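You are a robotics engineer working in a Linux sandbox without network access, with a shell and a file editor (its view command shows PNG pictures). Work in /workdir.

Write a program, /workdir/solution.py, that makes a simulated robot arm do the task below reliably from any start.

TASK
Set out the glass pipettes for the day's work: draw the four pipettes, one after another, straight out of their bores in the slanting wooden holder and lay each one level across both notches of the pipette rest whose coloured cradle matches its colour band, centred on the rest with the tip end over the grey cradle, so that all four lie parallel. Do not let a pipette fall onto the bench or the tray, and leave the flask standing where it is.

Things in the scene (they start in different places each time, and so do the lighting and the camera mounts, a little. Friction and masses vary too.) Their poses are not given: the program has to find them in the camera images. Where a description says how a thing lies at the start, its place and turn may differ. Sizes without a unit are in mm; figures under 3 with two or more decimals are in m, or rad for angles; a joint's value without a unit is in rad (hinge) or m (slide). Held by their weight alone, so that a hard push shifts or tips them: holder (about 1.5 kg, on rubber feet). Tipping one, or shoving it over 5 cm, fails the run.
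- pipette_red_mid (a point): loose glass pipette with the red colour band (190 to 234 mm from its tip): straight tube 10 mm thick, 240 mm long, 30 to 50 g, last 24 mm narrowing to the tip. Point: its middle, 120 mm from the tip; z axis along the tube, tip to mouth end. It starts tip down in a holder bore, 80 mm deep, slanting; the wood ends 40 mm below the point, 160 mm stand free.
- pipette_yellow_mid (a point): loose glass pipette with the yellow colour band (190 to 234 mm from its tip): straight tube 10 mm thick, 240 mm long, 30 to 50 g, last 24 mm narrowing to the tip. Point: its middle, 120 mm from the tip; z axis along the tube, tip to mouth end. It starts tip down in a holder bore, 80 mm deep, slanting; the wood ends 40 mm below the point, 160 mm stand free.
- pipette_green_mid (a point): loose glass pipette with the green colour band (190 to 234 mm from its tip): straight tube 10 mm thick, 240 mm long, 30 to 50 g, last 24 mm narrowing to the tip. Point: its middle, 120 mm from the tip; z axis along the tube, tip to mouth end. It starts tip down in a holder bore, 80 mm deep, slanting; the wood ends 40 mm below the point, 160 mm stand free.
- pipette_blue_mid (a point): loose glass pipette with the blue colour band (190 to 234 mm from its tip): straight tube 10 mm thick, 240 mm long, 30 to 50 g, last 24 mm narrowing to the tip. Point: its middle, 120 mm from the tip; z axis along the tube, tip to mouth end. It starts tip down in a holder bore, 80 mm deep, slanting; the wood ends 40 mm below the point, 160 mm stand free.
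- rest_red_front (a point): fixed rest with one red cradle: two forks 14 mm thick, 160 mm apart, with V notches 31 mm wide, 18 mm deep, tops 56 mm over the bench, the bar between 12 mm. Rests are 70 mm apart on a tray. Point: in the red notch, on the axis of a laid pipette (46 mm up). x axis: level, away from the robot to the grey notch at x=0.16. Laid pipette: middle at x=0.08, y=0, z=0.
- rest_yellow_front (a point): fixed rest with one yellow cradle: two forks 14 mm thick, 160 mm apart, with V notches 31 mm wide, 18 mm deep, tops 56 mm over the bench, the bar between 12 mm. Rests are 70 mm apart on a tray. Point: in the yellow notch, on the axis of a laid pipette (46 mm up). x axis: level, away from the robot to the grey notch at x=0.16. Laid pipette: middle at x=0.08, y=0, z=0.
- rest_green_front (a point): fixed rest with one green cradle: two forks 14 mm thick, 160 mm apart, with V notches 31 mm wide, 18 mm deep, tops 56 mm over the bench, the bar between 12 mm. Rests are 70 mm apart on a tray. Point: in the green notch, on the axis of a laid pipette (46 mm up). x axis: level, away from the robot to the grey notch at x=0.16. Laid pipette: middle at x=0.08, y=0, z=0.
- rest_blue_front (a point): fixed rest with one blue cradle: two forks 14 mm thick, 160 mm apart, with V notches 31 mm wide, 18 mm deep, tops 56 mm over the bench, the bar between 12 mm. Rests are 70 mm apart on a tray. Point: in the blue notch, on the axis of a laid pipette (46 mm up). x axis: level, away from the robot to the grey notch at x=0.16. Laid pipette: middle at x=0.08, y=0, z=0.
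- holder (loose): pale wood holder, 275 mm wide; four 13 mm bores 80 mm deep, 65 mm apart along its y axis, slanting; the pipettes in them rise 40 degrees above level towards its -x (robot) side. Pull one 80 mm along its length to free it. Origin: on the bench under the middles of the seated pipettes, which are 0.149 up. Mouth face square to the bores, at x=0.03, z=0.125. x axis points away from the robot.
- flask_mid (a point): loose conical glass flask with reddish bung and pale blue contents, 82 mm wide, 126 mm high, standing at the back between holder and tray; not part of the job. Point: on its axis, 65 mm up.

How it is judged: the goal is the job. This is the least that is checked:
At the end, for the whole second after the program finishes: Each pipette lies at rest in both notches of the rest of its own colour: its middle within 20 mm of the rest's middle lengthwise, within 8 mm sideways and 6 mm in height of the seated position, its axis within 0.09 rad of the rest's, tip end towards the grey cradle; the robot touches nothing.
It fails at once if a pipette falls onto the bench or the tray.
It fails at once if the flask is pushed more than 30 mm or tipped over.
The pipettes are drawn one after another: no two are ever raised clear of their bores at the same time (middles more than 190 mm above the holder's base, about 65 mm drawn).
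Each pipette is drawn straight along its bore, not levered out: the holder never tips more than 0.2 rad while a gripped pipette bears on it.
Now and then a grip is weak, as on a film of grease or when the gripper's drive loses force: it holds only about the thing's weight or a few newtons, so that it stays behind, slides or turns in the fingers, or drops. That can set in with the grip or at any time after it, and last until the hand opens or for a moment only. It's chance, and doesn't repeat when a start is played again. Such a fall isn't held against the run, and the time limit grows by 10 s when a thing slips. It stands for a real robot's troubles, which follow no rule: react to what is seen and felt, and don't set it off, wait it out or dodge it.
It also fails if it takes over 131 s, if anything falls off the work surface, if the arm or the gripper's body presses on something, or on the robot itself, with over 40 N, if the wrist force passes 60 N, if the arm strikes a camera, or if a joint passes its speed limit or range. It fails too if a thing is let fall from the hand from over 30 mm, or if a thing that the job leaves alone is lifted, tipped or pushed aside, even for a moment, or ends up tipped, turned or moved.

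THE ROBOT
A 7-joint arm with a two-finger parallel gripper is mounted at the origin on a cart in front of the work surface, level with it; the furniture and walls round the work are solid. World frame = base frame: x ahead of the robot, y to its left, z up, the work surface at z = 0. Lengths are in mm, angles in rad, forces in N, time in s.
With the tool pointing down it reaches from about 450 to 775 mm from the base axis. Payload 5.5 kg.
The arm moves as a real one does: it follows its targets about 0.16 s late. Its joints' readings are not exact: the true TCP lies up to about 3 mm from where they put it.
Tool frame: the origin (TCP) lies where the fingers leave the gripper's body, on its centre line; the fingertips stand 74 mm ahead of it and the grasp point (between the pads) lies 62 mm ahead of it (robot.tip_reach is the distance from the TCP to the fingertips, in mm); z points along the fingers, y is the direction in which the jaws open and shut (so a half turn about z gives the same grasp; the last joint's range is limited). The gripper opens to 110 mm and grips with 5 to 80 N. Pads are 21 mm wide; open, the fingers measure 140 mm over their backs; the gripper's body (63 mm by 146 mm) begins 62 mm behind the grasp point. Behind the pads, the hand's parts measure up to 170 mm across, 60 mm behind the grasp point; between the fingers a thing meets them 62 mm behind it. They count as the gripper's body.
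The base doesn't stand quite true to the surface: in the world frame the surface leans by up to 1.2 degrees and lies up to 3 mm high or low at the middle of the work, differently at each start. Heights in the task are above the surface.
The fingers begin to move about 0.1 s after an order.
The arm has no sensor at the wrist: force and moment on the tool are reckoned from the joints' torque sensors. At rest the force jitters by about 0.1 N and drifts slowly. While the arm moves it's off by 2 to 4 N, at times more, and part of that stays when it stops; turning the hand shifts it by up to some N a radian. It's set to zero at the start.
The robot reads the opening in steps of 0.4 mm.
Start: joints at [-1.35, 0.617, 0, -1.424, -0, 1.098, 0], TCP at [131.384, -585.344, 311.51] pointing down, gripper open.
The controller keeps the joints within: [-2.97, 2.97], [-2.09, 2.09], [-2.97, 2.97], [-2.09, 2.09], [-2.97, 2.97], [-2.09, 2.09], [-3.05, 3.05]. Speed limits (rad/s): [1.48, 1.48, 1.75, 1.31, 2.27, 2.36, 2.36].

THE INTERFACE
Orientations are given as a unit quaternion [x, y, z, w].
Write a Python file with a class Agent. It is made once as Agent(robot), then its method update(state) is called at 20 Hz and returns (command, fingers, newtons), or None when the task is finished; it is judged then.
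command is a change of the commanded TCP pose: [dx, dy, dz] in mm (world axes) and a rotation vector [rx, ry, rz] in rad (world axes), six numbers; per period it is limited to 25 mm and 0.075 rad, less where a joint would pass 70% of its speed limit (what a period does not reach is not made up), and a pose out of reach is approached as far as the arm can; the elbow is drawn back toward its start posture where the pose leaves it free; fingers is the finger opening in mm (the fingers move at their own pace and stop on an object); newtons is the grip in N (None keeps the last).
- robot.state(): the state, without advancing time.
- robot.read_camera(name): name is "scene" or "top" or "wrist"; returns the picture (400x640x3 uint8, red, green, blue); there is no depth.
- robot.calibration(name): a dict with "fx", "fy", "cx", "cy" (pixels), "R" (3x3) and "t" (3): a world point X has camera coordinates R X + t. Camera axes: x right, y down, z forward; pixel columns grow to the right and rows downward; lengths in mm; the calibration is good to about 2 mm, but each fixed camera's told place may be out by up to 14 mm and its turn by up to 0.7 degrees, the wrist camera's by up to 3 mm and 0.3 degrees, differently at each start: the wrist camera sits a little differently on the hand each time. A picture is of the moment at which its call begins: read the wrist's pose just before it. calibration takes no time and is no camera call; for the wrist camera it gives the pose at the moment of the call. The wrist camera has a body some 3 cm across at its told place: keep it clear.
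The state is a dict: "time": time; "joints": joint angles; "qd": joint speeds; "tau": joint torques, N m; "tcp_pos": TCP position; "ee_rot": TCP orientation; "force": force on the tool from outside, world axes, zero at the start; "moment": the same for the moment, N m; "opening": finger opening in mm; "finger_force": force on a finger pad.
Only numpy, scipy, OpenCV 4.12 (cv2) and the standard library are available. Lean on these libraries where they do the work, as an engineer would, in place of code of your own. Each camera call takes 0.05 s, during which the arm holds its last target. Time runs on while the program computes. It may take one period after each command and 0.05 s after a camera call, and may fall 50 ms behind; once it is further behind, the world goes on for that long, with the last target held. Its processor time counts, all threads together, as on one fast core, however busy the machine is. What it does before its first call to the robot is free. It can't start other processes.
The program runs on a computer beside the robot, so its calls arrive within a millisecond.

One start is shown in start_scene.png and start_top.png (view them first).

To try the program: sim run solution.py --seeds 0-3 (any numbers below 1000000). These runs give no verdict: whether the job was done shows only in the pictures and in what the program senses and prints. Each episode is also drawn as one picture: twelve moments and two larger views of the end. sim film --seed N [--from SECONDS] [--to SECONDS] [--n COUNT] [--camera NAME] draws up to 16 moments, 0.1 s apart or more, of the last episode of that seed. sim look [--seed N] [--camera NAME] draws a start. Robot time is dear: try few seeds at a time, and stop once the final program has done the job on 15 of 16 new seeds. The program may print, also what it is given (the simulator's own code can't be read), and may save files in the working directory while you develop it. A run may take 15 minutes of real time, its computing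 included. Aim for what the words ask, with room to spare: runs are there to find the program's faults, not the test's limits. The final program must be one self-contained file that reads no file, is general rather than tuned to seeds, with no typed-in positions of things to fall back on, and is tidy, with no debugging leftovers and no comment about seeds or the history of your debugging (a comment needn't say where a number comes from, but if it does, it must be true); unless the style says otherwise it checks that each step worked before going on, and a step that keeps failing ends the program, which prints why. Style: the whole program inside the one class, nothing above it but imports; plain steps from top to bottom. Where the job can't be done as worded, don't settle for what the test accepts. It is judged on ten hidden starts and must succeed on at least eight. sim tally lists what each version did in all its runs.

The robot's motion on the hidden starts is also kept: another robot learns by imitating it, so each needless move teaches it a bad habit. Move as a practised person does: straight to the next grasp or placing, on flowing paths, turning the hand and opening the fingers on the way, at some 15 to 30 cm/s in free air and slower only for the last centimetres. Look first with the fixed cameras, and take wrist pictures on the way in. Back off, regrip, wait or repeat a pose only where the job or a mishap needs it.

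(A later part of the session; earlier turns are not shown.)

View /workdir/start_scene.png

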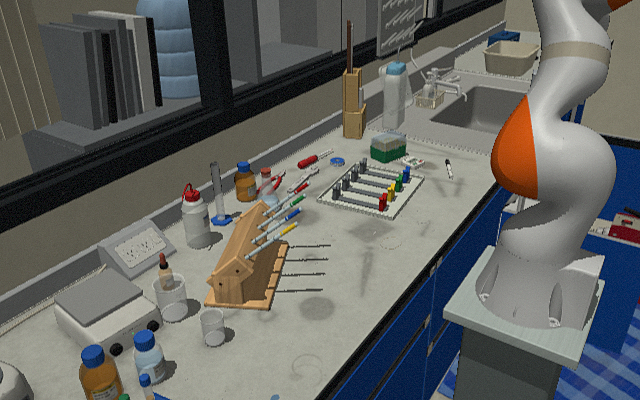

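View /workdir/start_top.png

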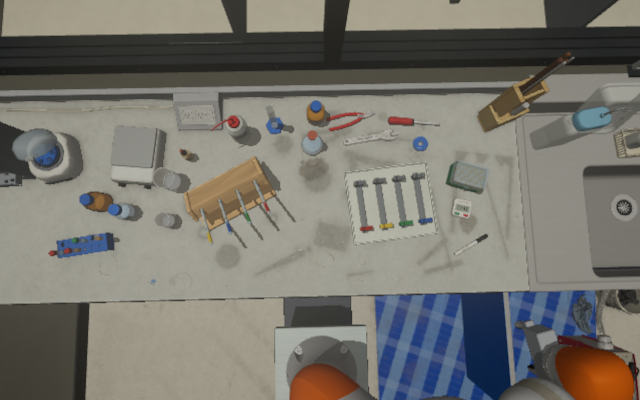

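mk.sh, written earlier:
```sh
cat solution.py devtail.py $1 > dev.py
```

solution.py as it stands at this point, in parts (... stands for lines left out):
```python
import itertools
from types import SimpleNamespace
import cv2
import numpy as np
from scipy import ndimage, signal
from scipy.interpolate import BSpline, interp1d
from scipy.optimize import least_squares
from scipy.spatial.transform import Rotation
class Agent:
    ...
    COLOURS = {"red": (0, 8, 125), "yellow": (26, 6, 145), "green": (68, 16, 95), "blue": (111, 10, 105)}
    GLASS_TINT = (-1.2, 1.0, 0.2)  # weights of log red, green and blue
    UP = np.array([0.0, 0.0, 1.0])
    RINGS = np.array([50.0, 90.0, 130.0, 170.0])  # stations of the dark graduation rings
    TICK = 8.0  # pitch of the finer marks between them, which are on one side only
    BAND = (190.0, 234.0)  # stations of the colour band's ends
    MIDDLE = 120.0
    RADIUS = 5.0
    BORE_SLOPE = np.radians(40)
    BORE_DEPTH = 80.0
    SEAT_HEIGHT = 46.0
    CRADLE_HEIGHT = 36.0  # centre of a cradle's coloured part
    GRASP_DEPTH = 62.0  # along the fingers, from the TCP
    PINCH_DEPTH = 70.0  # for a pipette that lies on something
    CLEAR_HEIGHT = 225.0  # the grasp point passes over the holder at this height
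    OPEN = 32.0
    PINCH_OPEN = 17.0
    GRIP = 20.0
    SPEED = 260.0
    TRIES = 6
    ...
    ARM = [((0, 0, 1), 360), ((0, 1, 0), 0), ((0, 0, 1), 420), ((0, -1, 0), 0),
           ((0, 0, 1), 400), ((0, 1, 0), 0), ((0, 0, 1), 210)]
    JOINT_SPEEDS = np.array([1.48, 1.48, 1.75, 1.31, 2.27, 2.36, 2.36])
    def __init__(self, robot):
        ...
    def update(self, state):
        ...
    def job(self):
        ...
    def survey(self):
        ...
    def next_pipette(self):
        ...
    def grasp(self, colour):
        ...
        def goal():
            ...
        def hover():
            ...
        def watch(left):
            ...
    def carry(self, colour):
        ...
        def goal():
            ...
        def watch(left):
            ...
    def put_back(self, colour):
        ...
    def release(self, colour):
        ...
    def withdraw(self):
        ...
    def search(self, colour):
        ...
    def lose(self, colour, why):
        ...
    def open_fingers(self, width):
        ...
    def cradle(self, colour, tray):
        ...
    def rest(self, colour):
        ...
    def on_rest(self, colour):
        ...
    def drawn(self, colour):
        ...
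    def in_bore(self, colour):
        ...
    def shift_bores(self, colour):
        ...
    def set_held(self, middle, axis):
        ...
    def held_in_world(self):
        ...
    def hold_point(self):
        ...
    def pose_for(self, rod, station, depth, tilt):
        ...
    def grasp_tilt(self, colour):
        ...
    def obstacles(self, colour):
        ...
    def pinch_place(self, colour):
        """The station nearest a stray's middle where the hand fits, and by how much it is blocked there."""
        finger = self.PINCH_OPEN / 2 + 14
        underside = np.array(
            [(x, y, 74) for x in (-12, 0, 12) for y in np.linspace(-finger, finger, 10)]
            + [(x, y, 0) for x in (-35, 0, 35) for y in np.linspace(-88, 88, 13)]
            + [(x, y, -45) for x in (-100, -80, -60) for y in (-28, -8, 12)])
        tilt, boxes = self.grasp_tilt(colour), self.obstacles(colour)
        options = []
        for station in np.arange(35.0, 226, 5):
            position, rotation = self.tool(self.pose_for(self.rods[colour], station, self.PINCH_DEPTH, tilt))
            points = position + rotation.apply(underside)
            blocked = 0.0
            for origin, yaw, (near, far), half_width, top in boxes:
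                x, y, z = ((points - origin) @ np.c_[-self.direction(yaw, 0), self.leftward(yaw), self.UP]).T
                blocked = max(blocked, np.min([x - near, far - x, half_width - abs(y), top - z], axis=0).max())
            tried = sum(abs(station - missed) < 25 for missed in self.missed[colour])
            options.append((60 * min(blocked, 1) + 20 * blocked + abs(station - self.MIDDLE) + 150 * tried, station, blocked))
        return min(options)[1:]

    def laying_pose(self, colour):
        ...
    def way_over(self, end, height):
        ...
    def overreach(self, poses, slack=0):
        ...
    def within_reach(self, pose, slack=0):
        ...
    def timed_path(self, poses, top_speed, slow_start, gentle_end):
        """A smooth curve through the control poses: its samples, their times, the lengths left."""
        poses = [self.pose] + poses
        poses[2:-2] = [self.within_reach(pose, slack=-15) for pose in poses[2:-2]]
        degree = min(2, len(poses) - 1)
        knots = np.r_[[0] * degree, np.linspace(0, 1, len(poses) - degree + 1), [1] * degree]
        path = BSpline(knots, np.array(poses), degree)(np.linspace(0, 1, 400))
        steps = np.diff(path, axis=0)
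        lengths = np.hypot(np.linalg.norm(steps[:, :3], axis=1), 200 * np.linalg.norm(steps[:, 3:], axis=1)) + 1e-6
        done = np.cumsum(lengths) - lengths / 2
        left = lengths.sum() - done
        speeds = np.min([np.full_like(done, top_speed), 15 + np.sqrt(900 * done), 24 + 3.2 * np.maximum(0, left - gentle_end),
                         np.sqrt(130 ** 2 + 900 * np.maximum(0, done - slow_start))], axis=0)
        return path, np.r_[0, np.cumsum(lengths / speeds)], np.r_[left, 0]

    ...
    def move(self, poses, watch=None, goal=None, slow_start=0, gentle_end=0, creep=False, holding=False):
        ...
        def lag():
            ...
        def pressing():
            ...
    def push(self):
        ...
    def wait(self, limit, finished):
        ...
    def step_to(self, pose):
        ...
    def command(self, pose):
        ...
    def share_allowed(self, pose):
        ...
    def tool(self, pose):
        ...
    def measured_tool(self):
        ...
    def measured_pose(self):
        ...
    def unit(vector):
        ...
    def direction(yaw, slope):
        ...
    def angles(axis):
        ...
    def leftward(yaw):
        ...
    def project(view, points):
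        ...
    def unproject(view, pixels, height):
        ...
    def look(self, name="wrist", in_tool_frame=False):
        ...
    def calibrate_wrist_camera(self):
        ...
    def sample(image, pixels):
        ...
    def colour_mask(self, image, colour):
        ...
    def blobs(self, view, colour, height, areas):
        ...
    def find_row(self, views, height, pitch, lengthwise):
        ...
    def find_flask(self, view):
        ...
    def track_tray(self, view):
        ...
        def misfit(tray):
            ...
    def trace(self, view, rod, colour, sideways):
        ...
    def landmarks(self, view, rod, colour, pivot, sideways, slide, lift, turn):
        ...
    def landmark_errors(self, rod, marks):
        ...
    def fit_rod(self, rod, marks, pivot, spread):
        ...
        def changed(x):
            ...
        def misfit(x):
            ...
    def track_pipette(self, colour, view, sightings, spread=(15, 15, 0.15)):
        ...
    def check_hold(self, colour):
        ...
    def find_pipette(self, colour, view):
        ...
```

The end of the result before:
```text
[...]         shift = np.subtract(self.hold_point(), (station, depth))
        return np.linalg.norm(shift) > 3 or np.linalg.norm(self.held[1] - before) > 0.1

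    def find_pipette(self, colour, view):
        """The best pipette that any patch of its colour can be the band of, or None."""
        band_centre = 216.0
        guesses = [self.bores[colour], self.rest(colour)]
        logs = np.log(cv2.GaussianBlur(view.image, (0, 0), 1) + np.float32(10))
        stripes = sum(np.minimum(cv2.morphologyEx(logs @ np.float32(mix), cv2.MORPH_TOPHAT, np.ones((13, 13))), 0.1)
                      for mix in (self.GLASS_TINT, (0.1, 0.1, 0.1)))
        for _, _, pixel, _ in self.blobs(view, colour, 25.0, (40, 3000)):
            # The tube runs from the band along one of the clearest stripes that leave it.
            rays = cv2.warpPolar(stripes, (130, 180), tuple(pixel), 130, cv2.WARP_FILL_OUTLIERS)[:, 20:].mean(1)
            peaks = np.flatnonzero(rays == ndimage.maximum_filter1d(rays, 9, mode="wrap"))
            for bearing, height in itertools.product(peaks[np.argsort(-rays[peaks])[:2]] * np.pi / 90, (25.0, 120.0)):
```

```bash
cd /workdir && sed -n 900,940p solution.py; awk 'length>120{print FILENAME": "FNR": "length}' solution.py; python3 -m pyflakes solution.py 2>&1 | head
```

```bash
cd /workdir && sh mk.sh "inj.py par.py" && sim run dev.py --seeds 14 2>&1 | tail -60
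```

```text
            for bearing, height in itertools.product(peaks[np.argsort(-rays[peaks])[:2]] * np.pi / 90, (25.0, 120.0)):
                band, tube = self.unproject(view, pixel + np.outer([0, 50], [np.cos(bearing), np.sin(bearing)]), height)
                axis = self.unit(band - tube)
                guesses.append((band - (band_centre - self.MIDDLE) * axis, axis))
        best_score, best = 4.0, None
        for rod in guesses:
            marks, score = self.landmarks(view, rod, colour, band_centre, 14, 30, 60, 0.85)
            if len(marks) >= 4 and score > best_score:
                middle, axis = self.fit_rod(rod, marks, band_centre, np.array([60, 30, 60, 0.2, 0.3]))
                if middle[2] - 100 * abs(axis[2]) > self.tray[2] - self.CRADLE_HEIGHT - 15:  # not under the bench
                    best_score, best = score, (middle, axis)
        return best
solution.py: 416: 126
solution.py: 465: 126
```

```text
seed 14: ran (43.28 s, 0.28 s of it while the program computed)
  peaks (forces smoothed over 0.04 s; joint_speed as a share of its limit): {'wrist_N': 3.9, 'joint_speed': 0.53}
  printed:
    5.2 grip green [485.8 183.1 145.8] [25.6 39.9] vs bore [0. 0. 0.] hold [120.1  62.1] tilt 0.40 dF [-1.3  0.3  1.8]
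    The green pipette: slip on the way.
    5.73 moved [131.6  63.4] -0.29 ff 0.8
    6.9 grip green [482.4 181.5 147.3] [25.6 39.9] vs bore [-3.4 -1.6  1.5] hold [120.1  62.4] tilt 0.35 dF [-0.5  1.9 -0.1]
    INJECT green at 9.41 for 0.42
    9.83 moved [109.2  68.6] -0.53 ff 0.0
    The green pipette has left the fingers.
    12.2 found green [ 467.  -236.5   44.7] [-11.4  -1.8]
    15.6 grip blue [457.9 241.5 145.6] [25.6 39.7] vs bore [ 0.2 -0.2 -0.5] hold [120.   62.1] tilt 0.45 dF [-0.3 -0.5  1. ]
    19.2 laid blue err [-0.5 -0.6 -1.5] [ 0.   0.  -0.7] dF [-0.4 -0.2 -0.5]
    22.6 grip red [429.6 299.8 144.6] [25.5 39.8] vs bore [-0.  -0.5 -1.8] hold [120.   62.1] tilt 0.45 dF [-0.2 -0.1  0.9]
    INJECT red at 23.77 for 0.48
    24.02 moved [150.2  74.4] 0.04 ff 0.0
    The red pipette: slip on the way.
    The red pipette has left the fingers.
    Stopped: the red pipette is nowhere to be seen
    cam [-0.4  2.2  2. ] tray [ 407.4 -119.3   34.3] [-194.9    4.4] 28 overruns 2 cpu [ 49.9  50.9  51.1  52.4  54.1  73.9 133.  166.7]
    d/run_023.pkl
seed 14 drawn, picture: /workdir/pics/film_37_14.png
1 run
```

View /workdir/pics/film_37_14.png

```bash
cd /workdir && cat sh.py; python3 sh.py 23 23.5 44 1; sim film --seed 14 --from 23.6 --to 26.6 --n 16
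```

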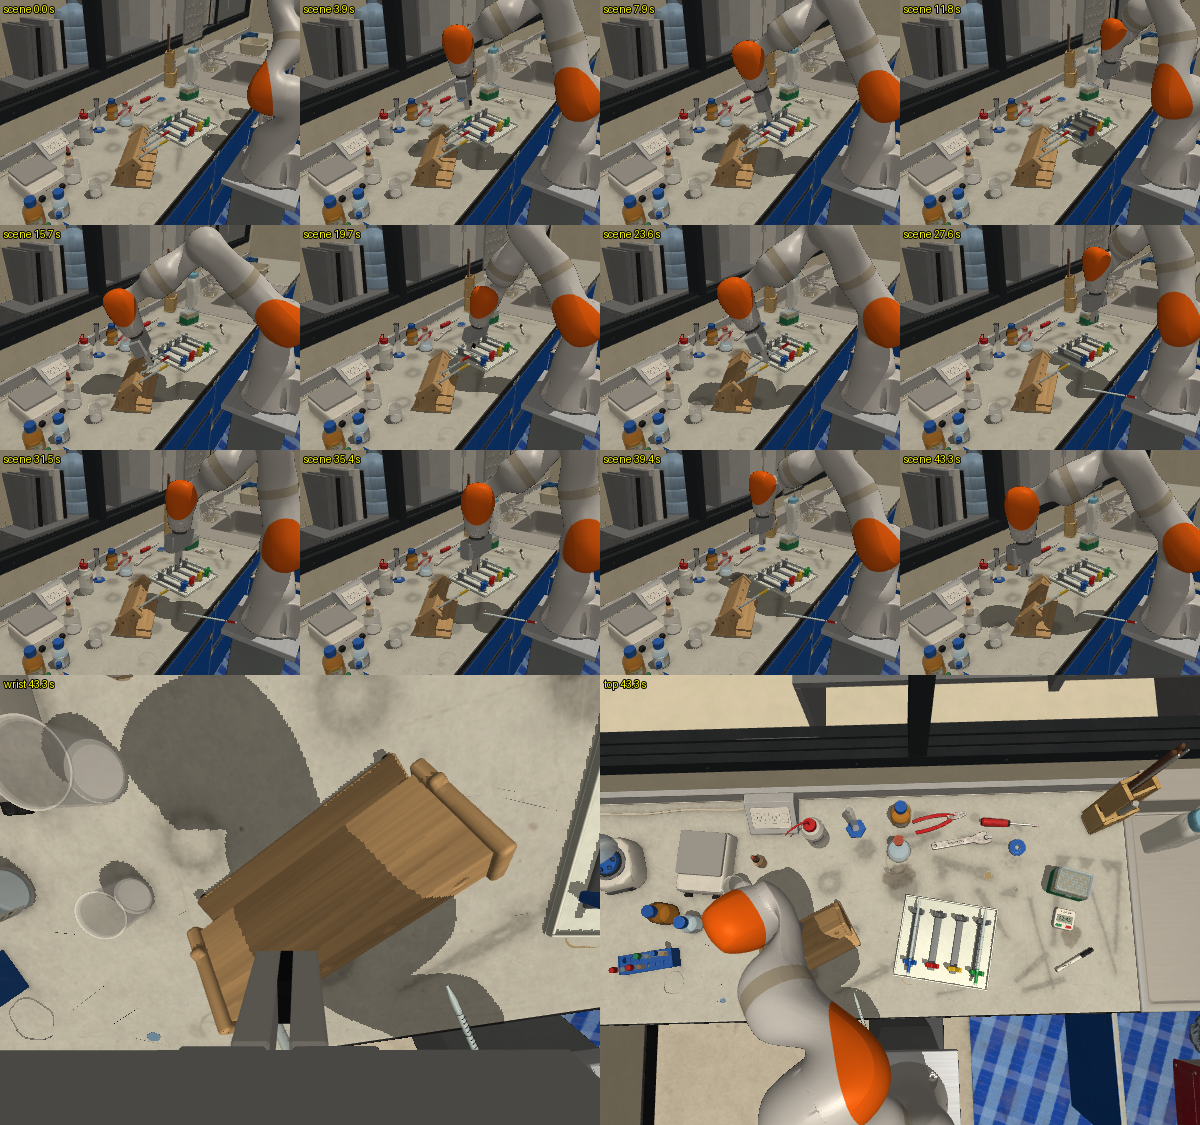

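```text
from ut import *
import sys
pics,log,info=load(int(sys.argv[1]));t0,t1,k=map(float,sys.argv[2:5])
L=[cv2.putText(p[3].image[...,::-1].copy(),f"{p[0]} {p[2]['time']:.2f}",(5,390),0,.7,(0,255,255),2) for p in pics if t0<p[2]['time']<t1][::int(k)]
sheet(L)
picture: /workdir/pics/part_2_14.png
```

View /workdir/pics/part_2_14.png

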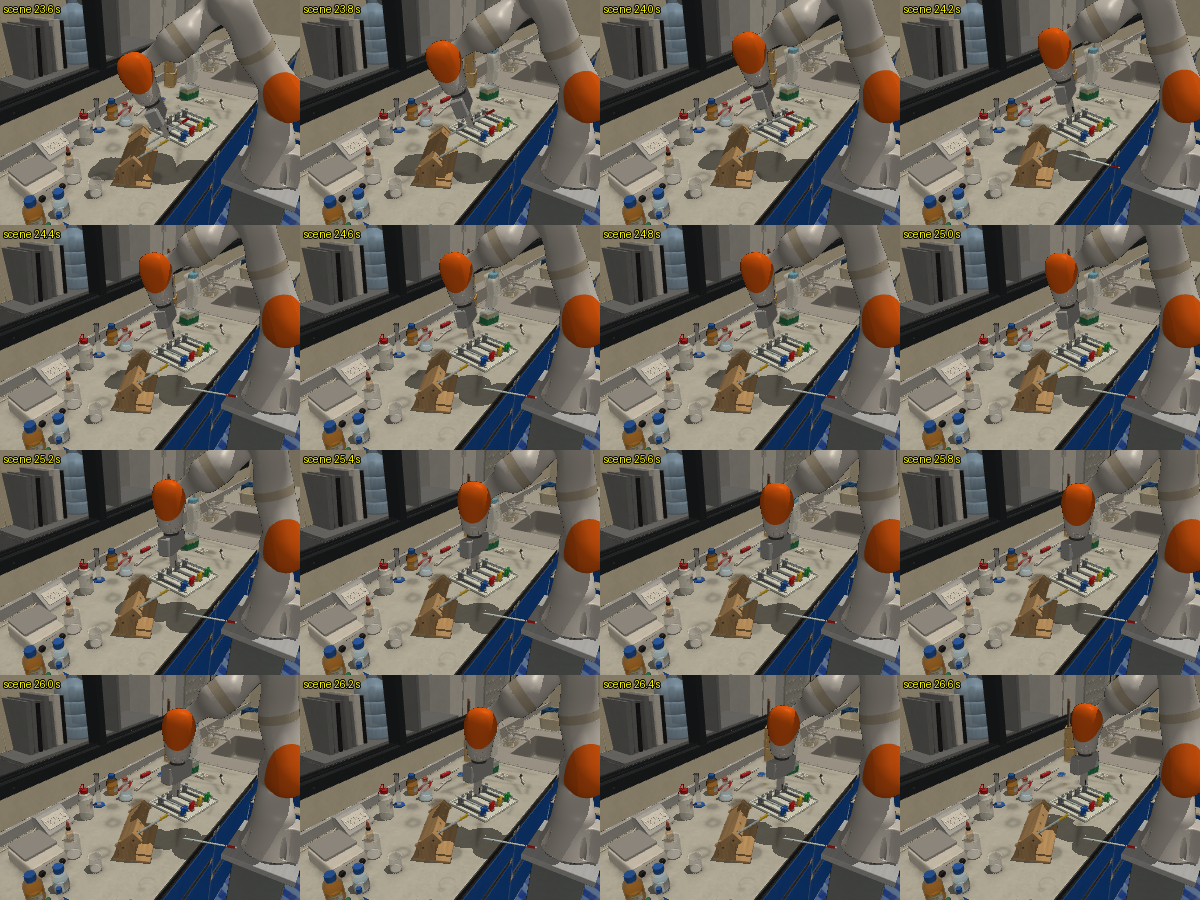

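```bash
cd /workdir && python3 - <<'E'
s=open('solution.py').read()
a="""            options.append((60 * min(blocked, 1) + 20 * blocked + abs(station - self.MIDDLE) + 150 * tried, station, blocked))
"""
b="""            cost = 60 * min(blocked, 1) + 20 * blocked + abs(station - self.MIDDLE) + 150 * tried
            options.append((cost, station, blocked))
"""
assert a in s; s=s.replace(a,b)
a="""        speeds = np.min([np.full_like(done, top_speed), 15 + np.sqrt(900 * done), 24 + 3.2 * np.maximum(0, left - gentle_end),
"""
b="""        speeds = np.min([np.full_like(done, top_speed), 15 + np.sqrt(900 * done),
                         24 + 3.2 * np.maximum(0, left - gentle_end),
"""
assert a in s; s=s.replace(a,b)
open('solution.py','w').write(s)
E
sim run solution.py --seeds 200-203
```

```text
seed 200: ran (36.17 s, 0.07 s of it while the program computed)
  peaks (forces smoothed over 0.04 s; joint_speed as a share of its limit): {'wrist_N': 19.17, 'joint_speed': 0.53}
  printed:
    All four pipettes are laid.
seed 201: ran (37.38 s, 0.07 s of it while the program computed)
  peaks (forces smoothed over 0.04 s; joint_speed as a share of its limit): {'wrist_N': 3.87, 'joint_speed': 0.52}
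  printed:
    The yellow pipette: slip on the way.
    All four pipettes are laid.
seed 202: ran (35.53 s, 0.08 s of it while the program computed)
  peaks (forces smoothed over 0.04 s; joint_speed as a share of its limit): {'wrist_N': 4.06, 'joint_speed': 0.52}
  printed:
    The yellow pipette: slip on the way.
    All four pipettes are laid.
seed 203: ran (37.15 s, 0.1 s of it while the program computed)
  peaks (forces smoothed over 0.04 s; joint_speed as a share of its limit): {'wrist_N': 18.46, 'joint_speed': 0.54}
  printed:
    The red pipette: slip on the way.
    All four pipettes are laid.
seed 200 drawn, picture: /workdir/pics/film_41_200.png
seed 201 drawn, picture: /workdir/pics/film_41_201.png
seed 202 drawn, picture: /workdir/pics/film_41_202.png
seed 203 drawn, picture: /workdir/pics/film_41_203.png
4 run
```

```bash
cd /workdir && cat lg.py; sh mk.sh && sim run dev.py --seeds 200,203
```

View /workdir/pics/film_41_200.png

```text
from ut import *
import sys
n,t0,t1,k=map(float,sys.argv[1:5])
pics,log,info=pickle.load(open('d/run_%03d.pkl'%n,'rb'))
for st,p,_,f in log[::int(k)]:
    if t0<st['time']<t1:
        A.robot=type('r',(),{'state':lambda s:st})();print('%.2f'%st['time'],p*[1,1,1,100,100],(p-A.measured_pose())*[1,1,1,100,100],round(np.linalg.norm(p[:3])),(st['qd']/[1.48,1.48,1.75,1.31,2.27,2.36,2.36]*100).astype(int),st['force'],'%.1f %.1f'%(st['opening'],st['finger_force']))
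F=np.array([l[0]['force'] for l in log]);i=np.linalg.norm(F,axis=1).argmax();print('maxF',log[i][0]['time'],F[i])
seed 200: ran (36.46 s, 0.21 s of it while the program computed)
  peaks (forces smoothed over 0.04 s; joint_speed as a share of its limit): {'wrist_N': 19.35, 'joint_speed': 0.53}
  printed:
    5.1 grip green [501.6 113.8 148.5] [-1.8 39.9] vs bore [0. 0. 0.] hold [120.2  62. ] tilt 0.35 dF [-1.6 -0.7  0.3]
    9.5 laid green err [-0.3 -0.4  0. ] [ 0.   0.  -0.6] dF [-0.2  0.1 -0.3]
    13.4 grip blue [503.4 178.6 147.7] [-2.  39.9] vs bore [-0.3 -0.2 -1.4] hold [120.   62.4] tilt 0.35 dF [ 2.3  0.2 -0.2]
    17.2 laid blue err [-0.6 -0.7 -0.9] [ 0.   0.1 -1.3] dF [-0.1  0.1 -0.3]
    20.7 grip red [505.4 243.6 147.6] [-2.1 39.8] vs bore [-0.4 -0.2 -2. ] hold [120.1  62. ] tilt 0.35 dF [0.6 1.6 0.5]
    25.1 laid red err [-0.5  0.   0.1] [ 0.1  0.5 -1. ] dF [-0.4  0.3 -0.5]
    29.3 grip yellow [507.5 308.4 147.3] [-2.2 39.8] vs bore [-0.3 -0.3 -2.9] hold [120.   62.2] tilt 0.35 dF [ 0.9 -0.4  0. ]
    33.7 laid yellow err [-0.6 -0.2 -0.3] [ 0.  0. -1.] dF [-0.8  0.  -1.3]
    All four pipettes are laid.
    cam [1.7 0.8 0.4] tray [ 476.  -242.4   34.3] [-91.2   8.4] 30 overruns 1 cpu [ 19.7  20.7  20.9  21.2  22.5  22.7  24.1 163.1]
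    d/run_024.pkl
seed 203: ran (39.5 s, 0.25 s of it while the program computed)
  peaks (forces smoothed over 0.04 s; joint_speed as a share of its limit): {'wrist_N': 15.67, 'joint_speed': 0.54}
  printed:
    5.4 grip red [517.2 196.7 147.6] [-3.7 39.8] vs bore [0. 0. 0.] hold [120.   61.9] tilt 0.35 dF [-2.1  0.3  1.5]
    The red pipette: slip on the way.
    5.87 moved [131.8  63.5] -0.35 ff 1.2
    7.0 grip red [513.9 197.  148.4] [-3.7 39.8] vs bore [-3.3  0.3  0.8] hold [120.2  62.2] tilt 0.35 dF [-0.7  0.  -1. ]
    The red pipette: slip on the way.
    8.8 grip red [514.  196.9 150.3] [-3.7 39.8] vs bore [-3.2  0.2  2.6] hold [120.   61.9] tilt 0.35 dF [ 0.2 -1.6 -1.3]
    12.8 laid red err [ 0.3 -0.3 -0. ] [ 0.   0.4 -0.3] dF [ 0.3 -0.3 -0. ]
    16.3 grip yellow [521.  261.6 147.4] [-3.8 39.7] vs bore [-0.4  0.1 -0.9] hold [120.1  62. ] tilt 0.35 dF [-0.5  2.   0.4]
    20.1 laid yellow err [-0.6 -0.5 -0.6] [-0.  -0.   0.4] dF [ 0.1  0.7 -1.2]
    23.7 grip green [524.6 326.5 146.7] [-3.6 39.8] vs bore [-0.9  0.  -2.2] hold [120.  62.] tilt 0.35 dF [1.1 1.  0.8]
    28.5 laid green err [-0.6  0.2  0.9] [-0.  -0.   0.2] dF [ 0.3  0.7 -0.1]
    32.8 grip blue [528.  391.5 146. ] [-3.5 39.8] vs bore [-1.6  0.2 -3.6] hold [120.  62.] tilt 0.35 dF [-1.3 -0.8  1.9]
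    36.8 laid blue err [-0.8 -0.4 -1.3] [ 0.   0.  -0.2] dF [-0.2 -0.3 -1.3]
    All four pipettes are laid.
    cam [ 0.2  1.9 -1.5] tray [ 463.9 -115.2   35.4] [-39.9   9.9] 28 overruns 1 cpu [ 19.5  19.8  20.   20.6  21.1  21.5  22.1 190.6]
    d/run_025.pkl
seed 200 drawn, picture: /workdir/pics/film_43_200.png
seed 203 drawn, picture: /workdir/pics/film_43_203.png
2 run
```

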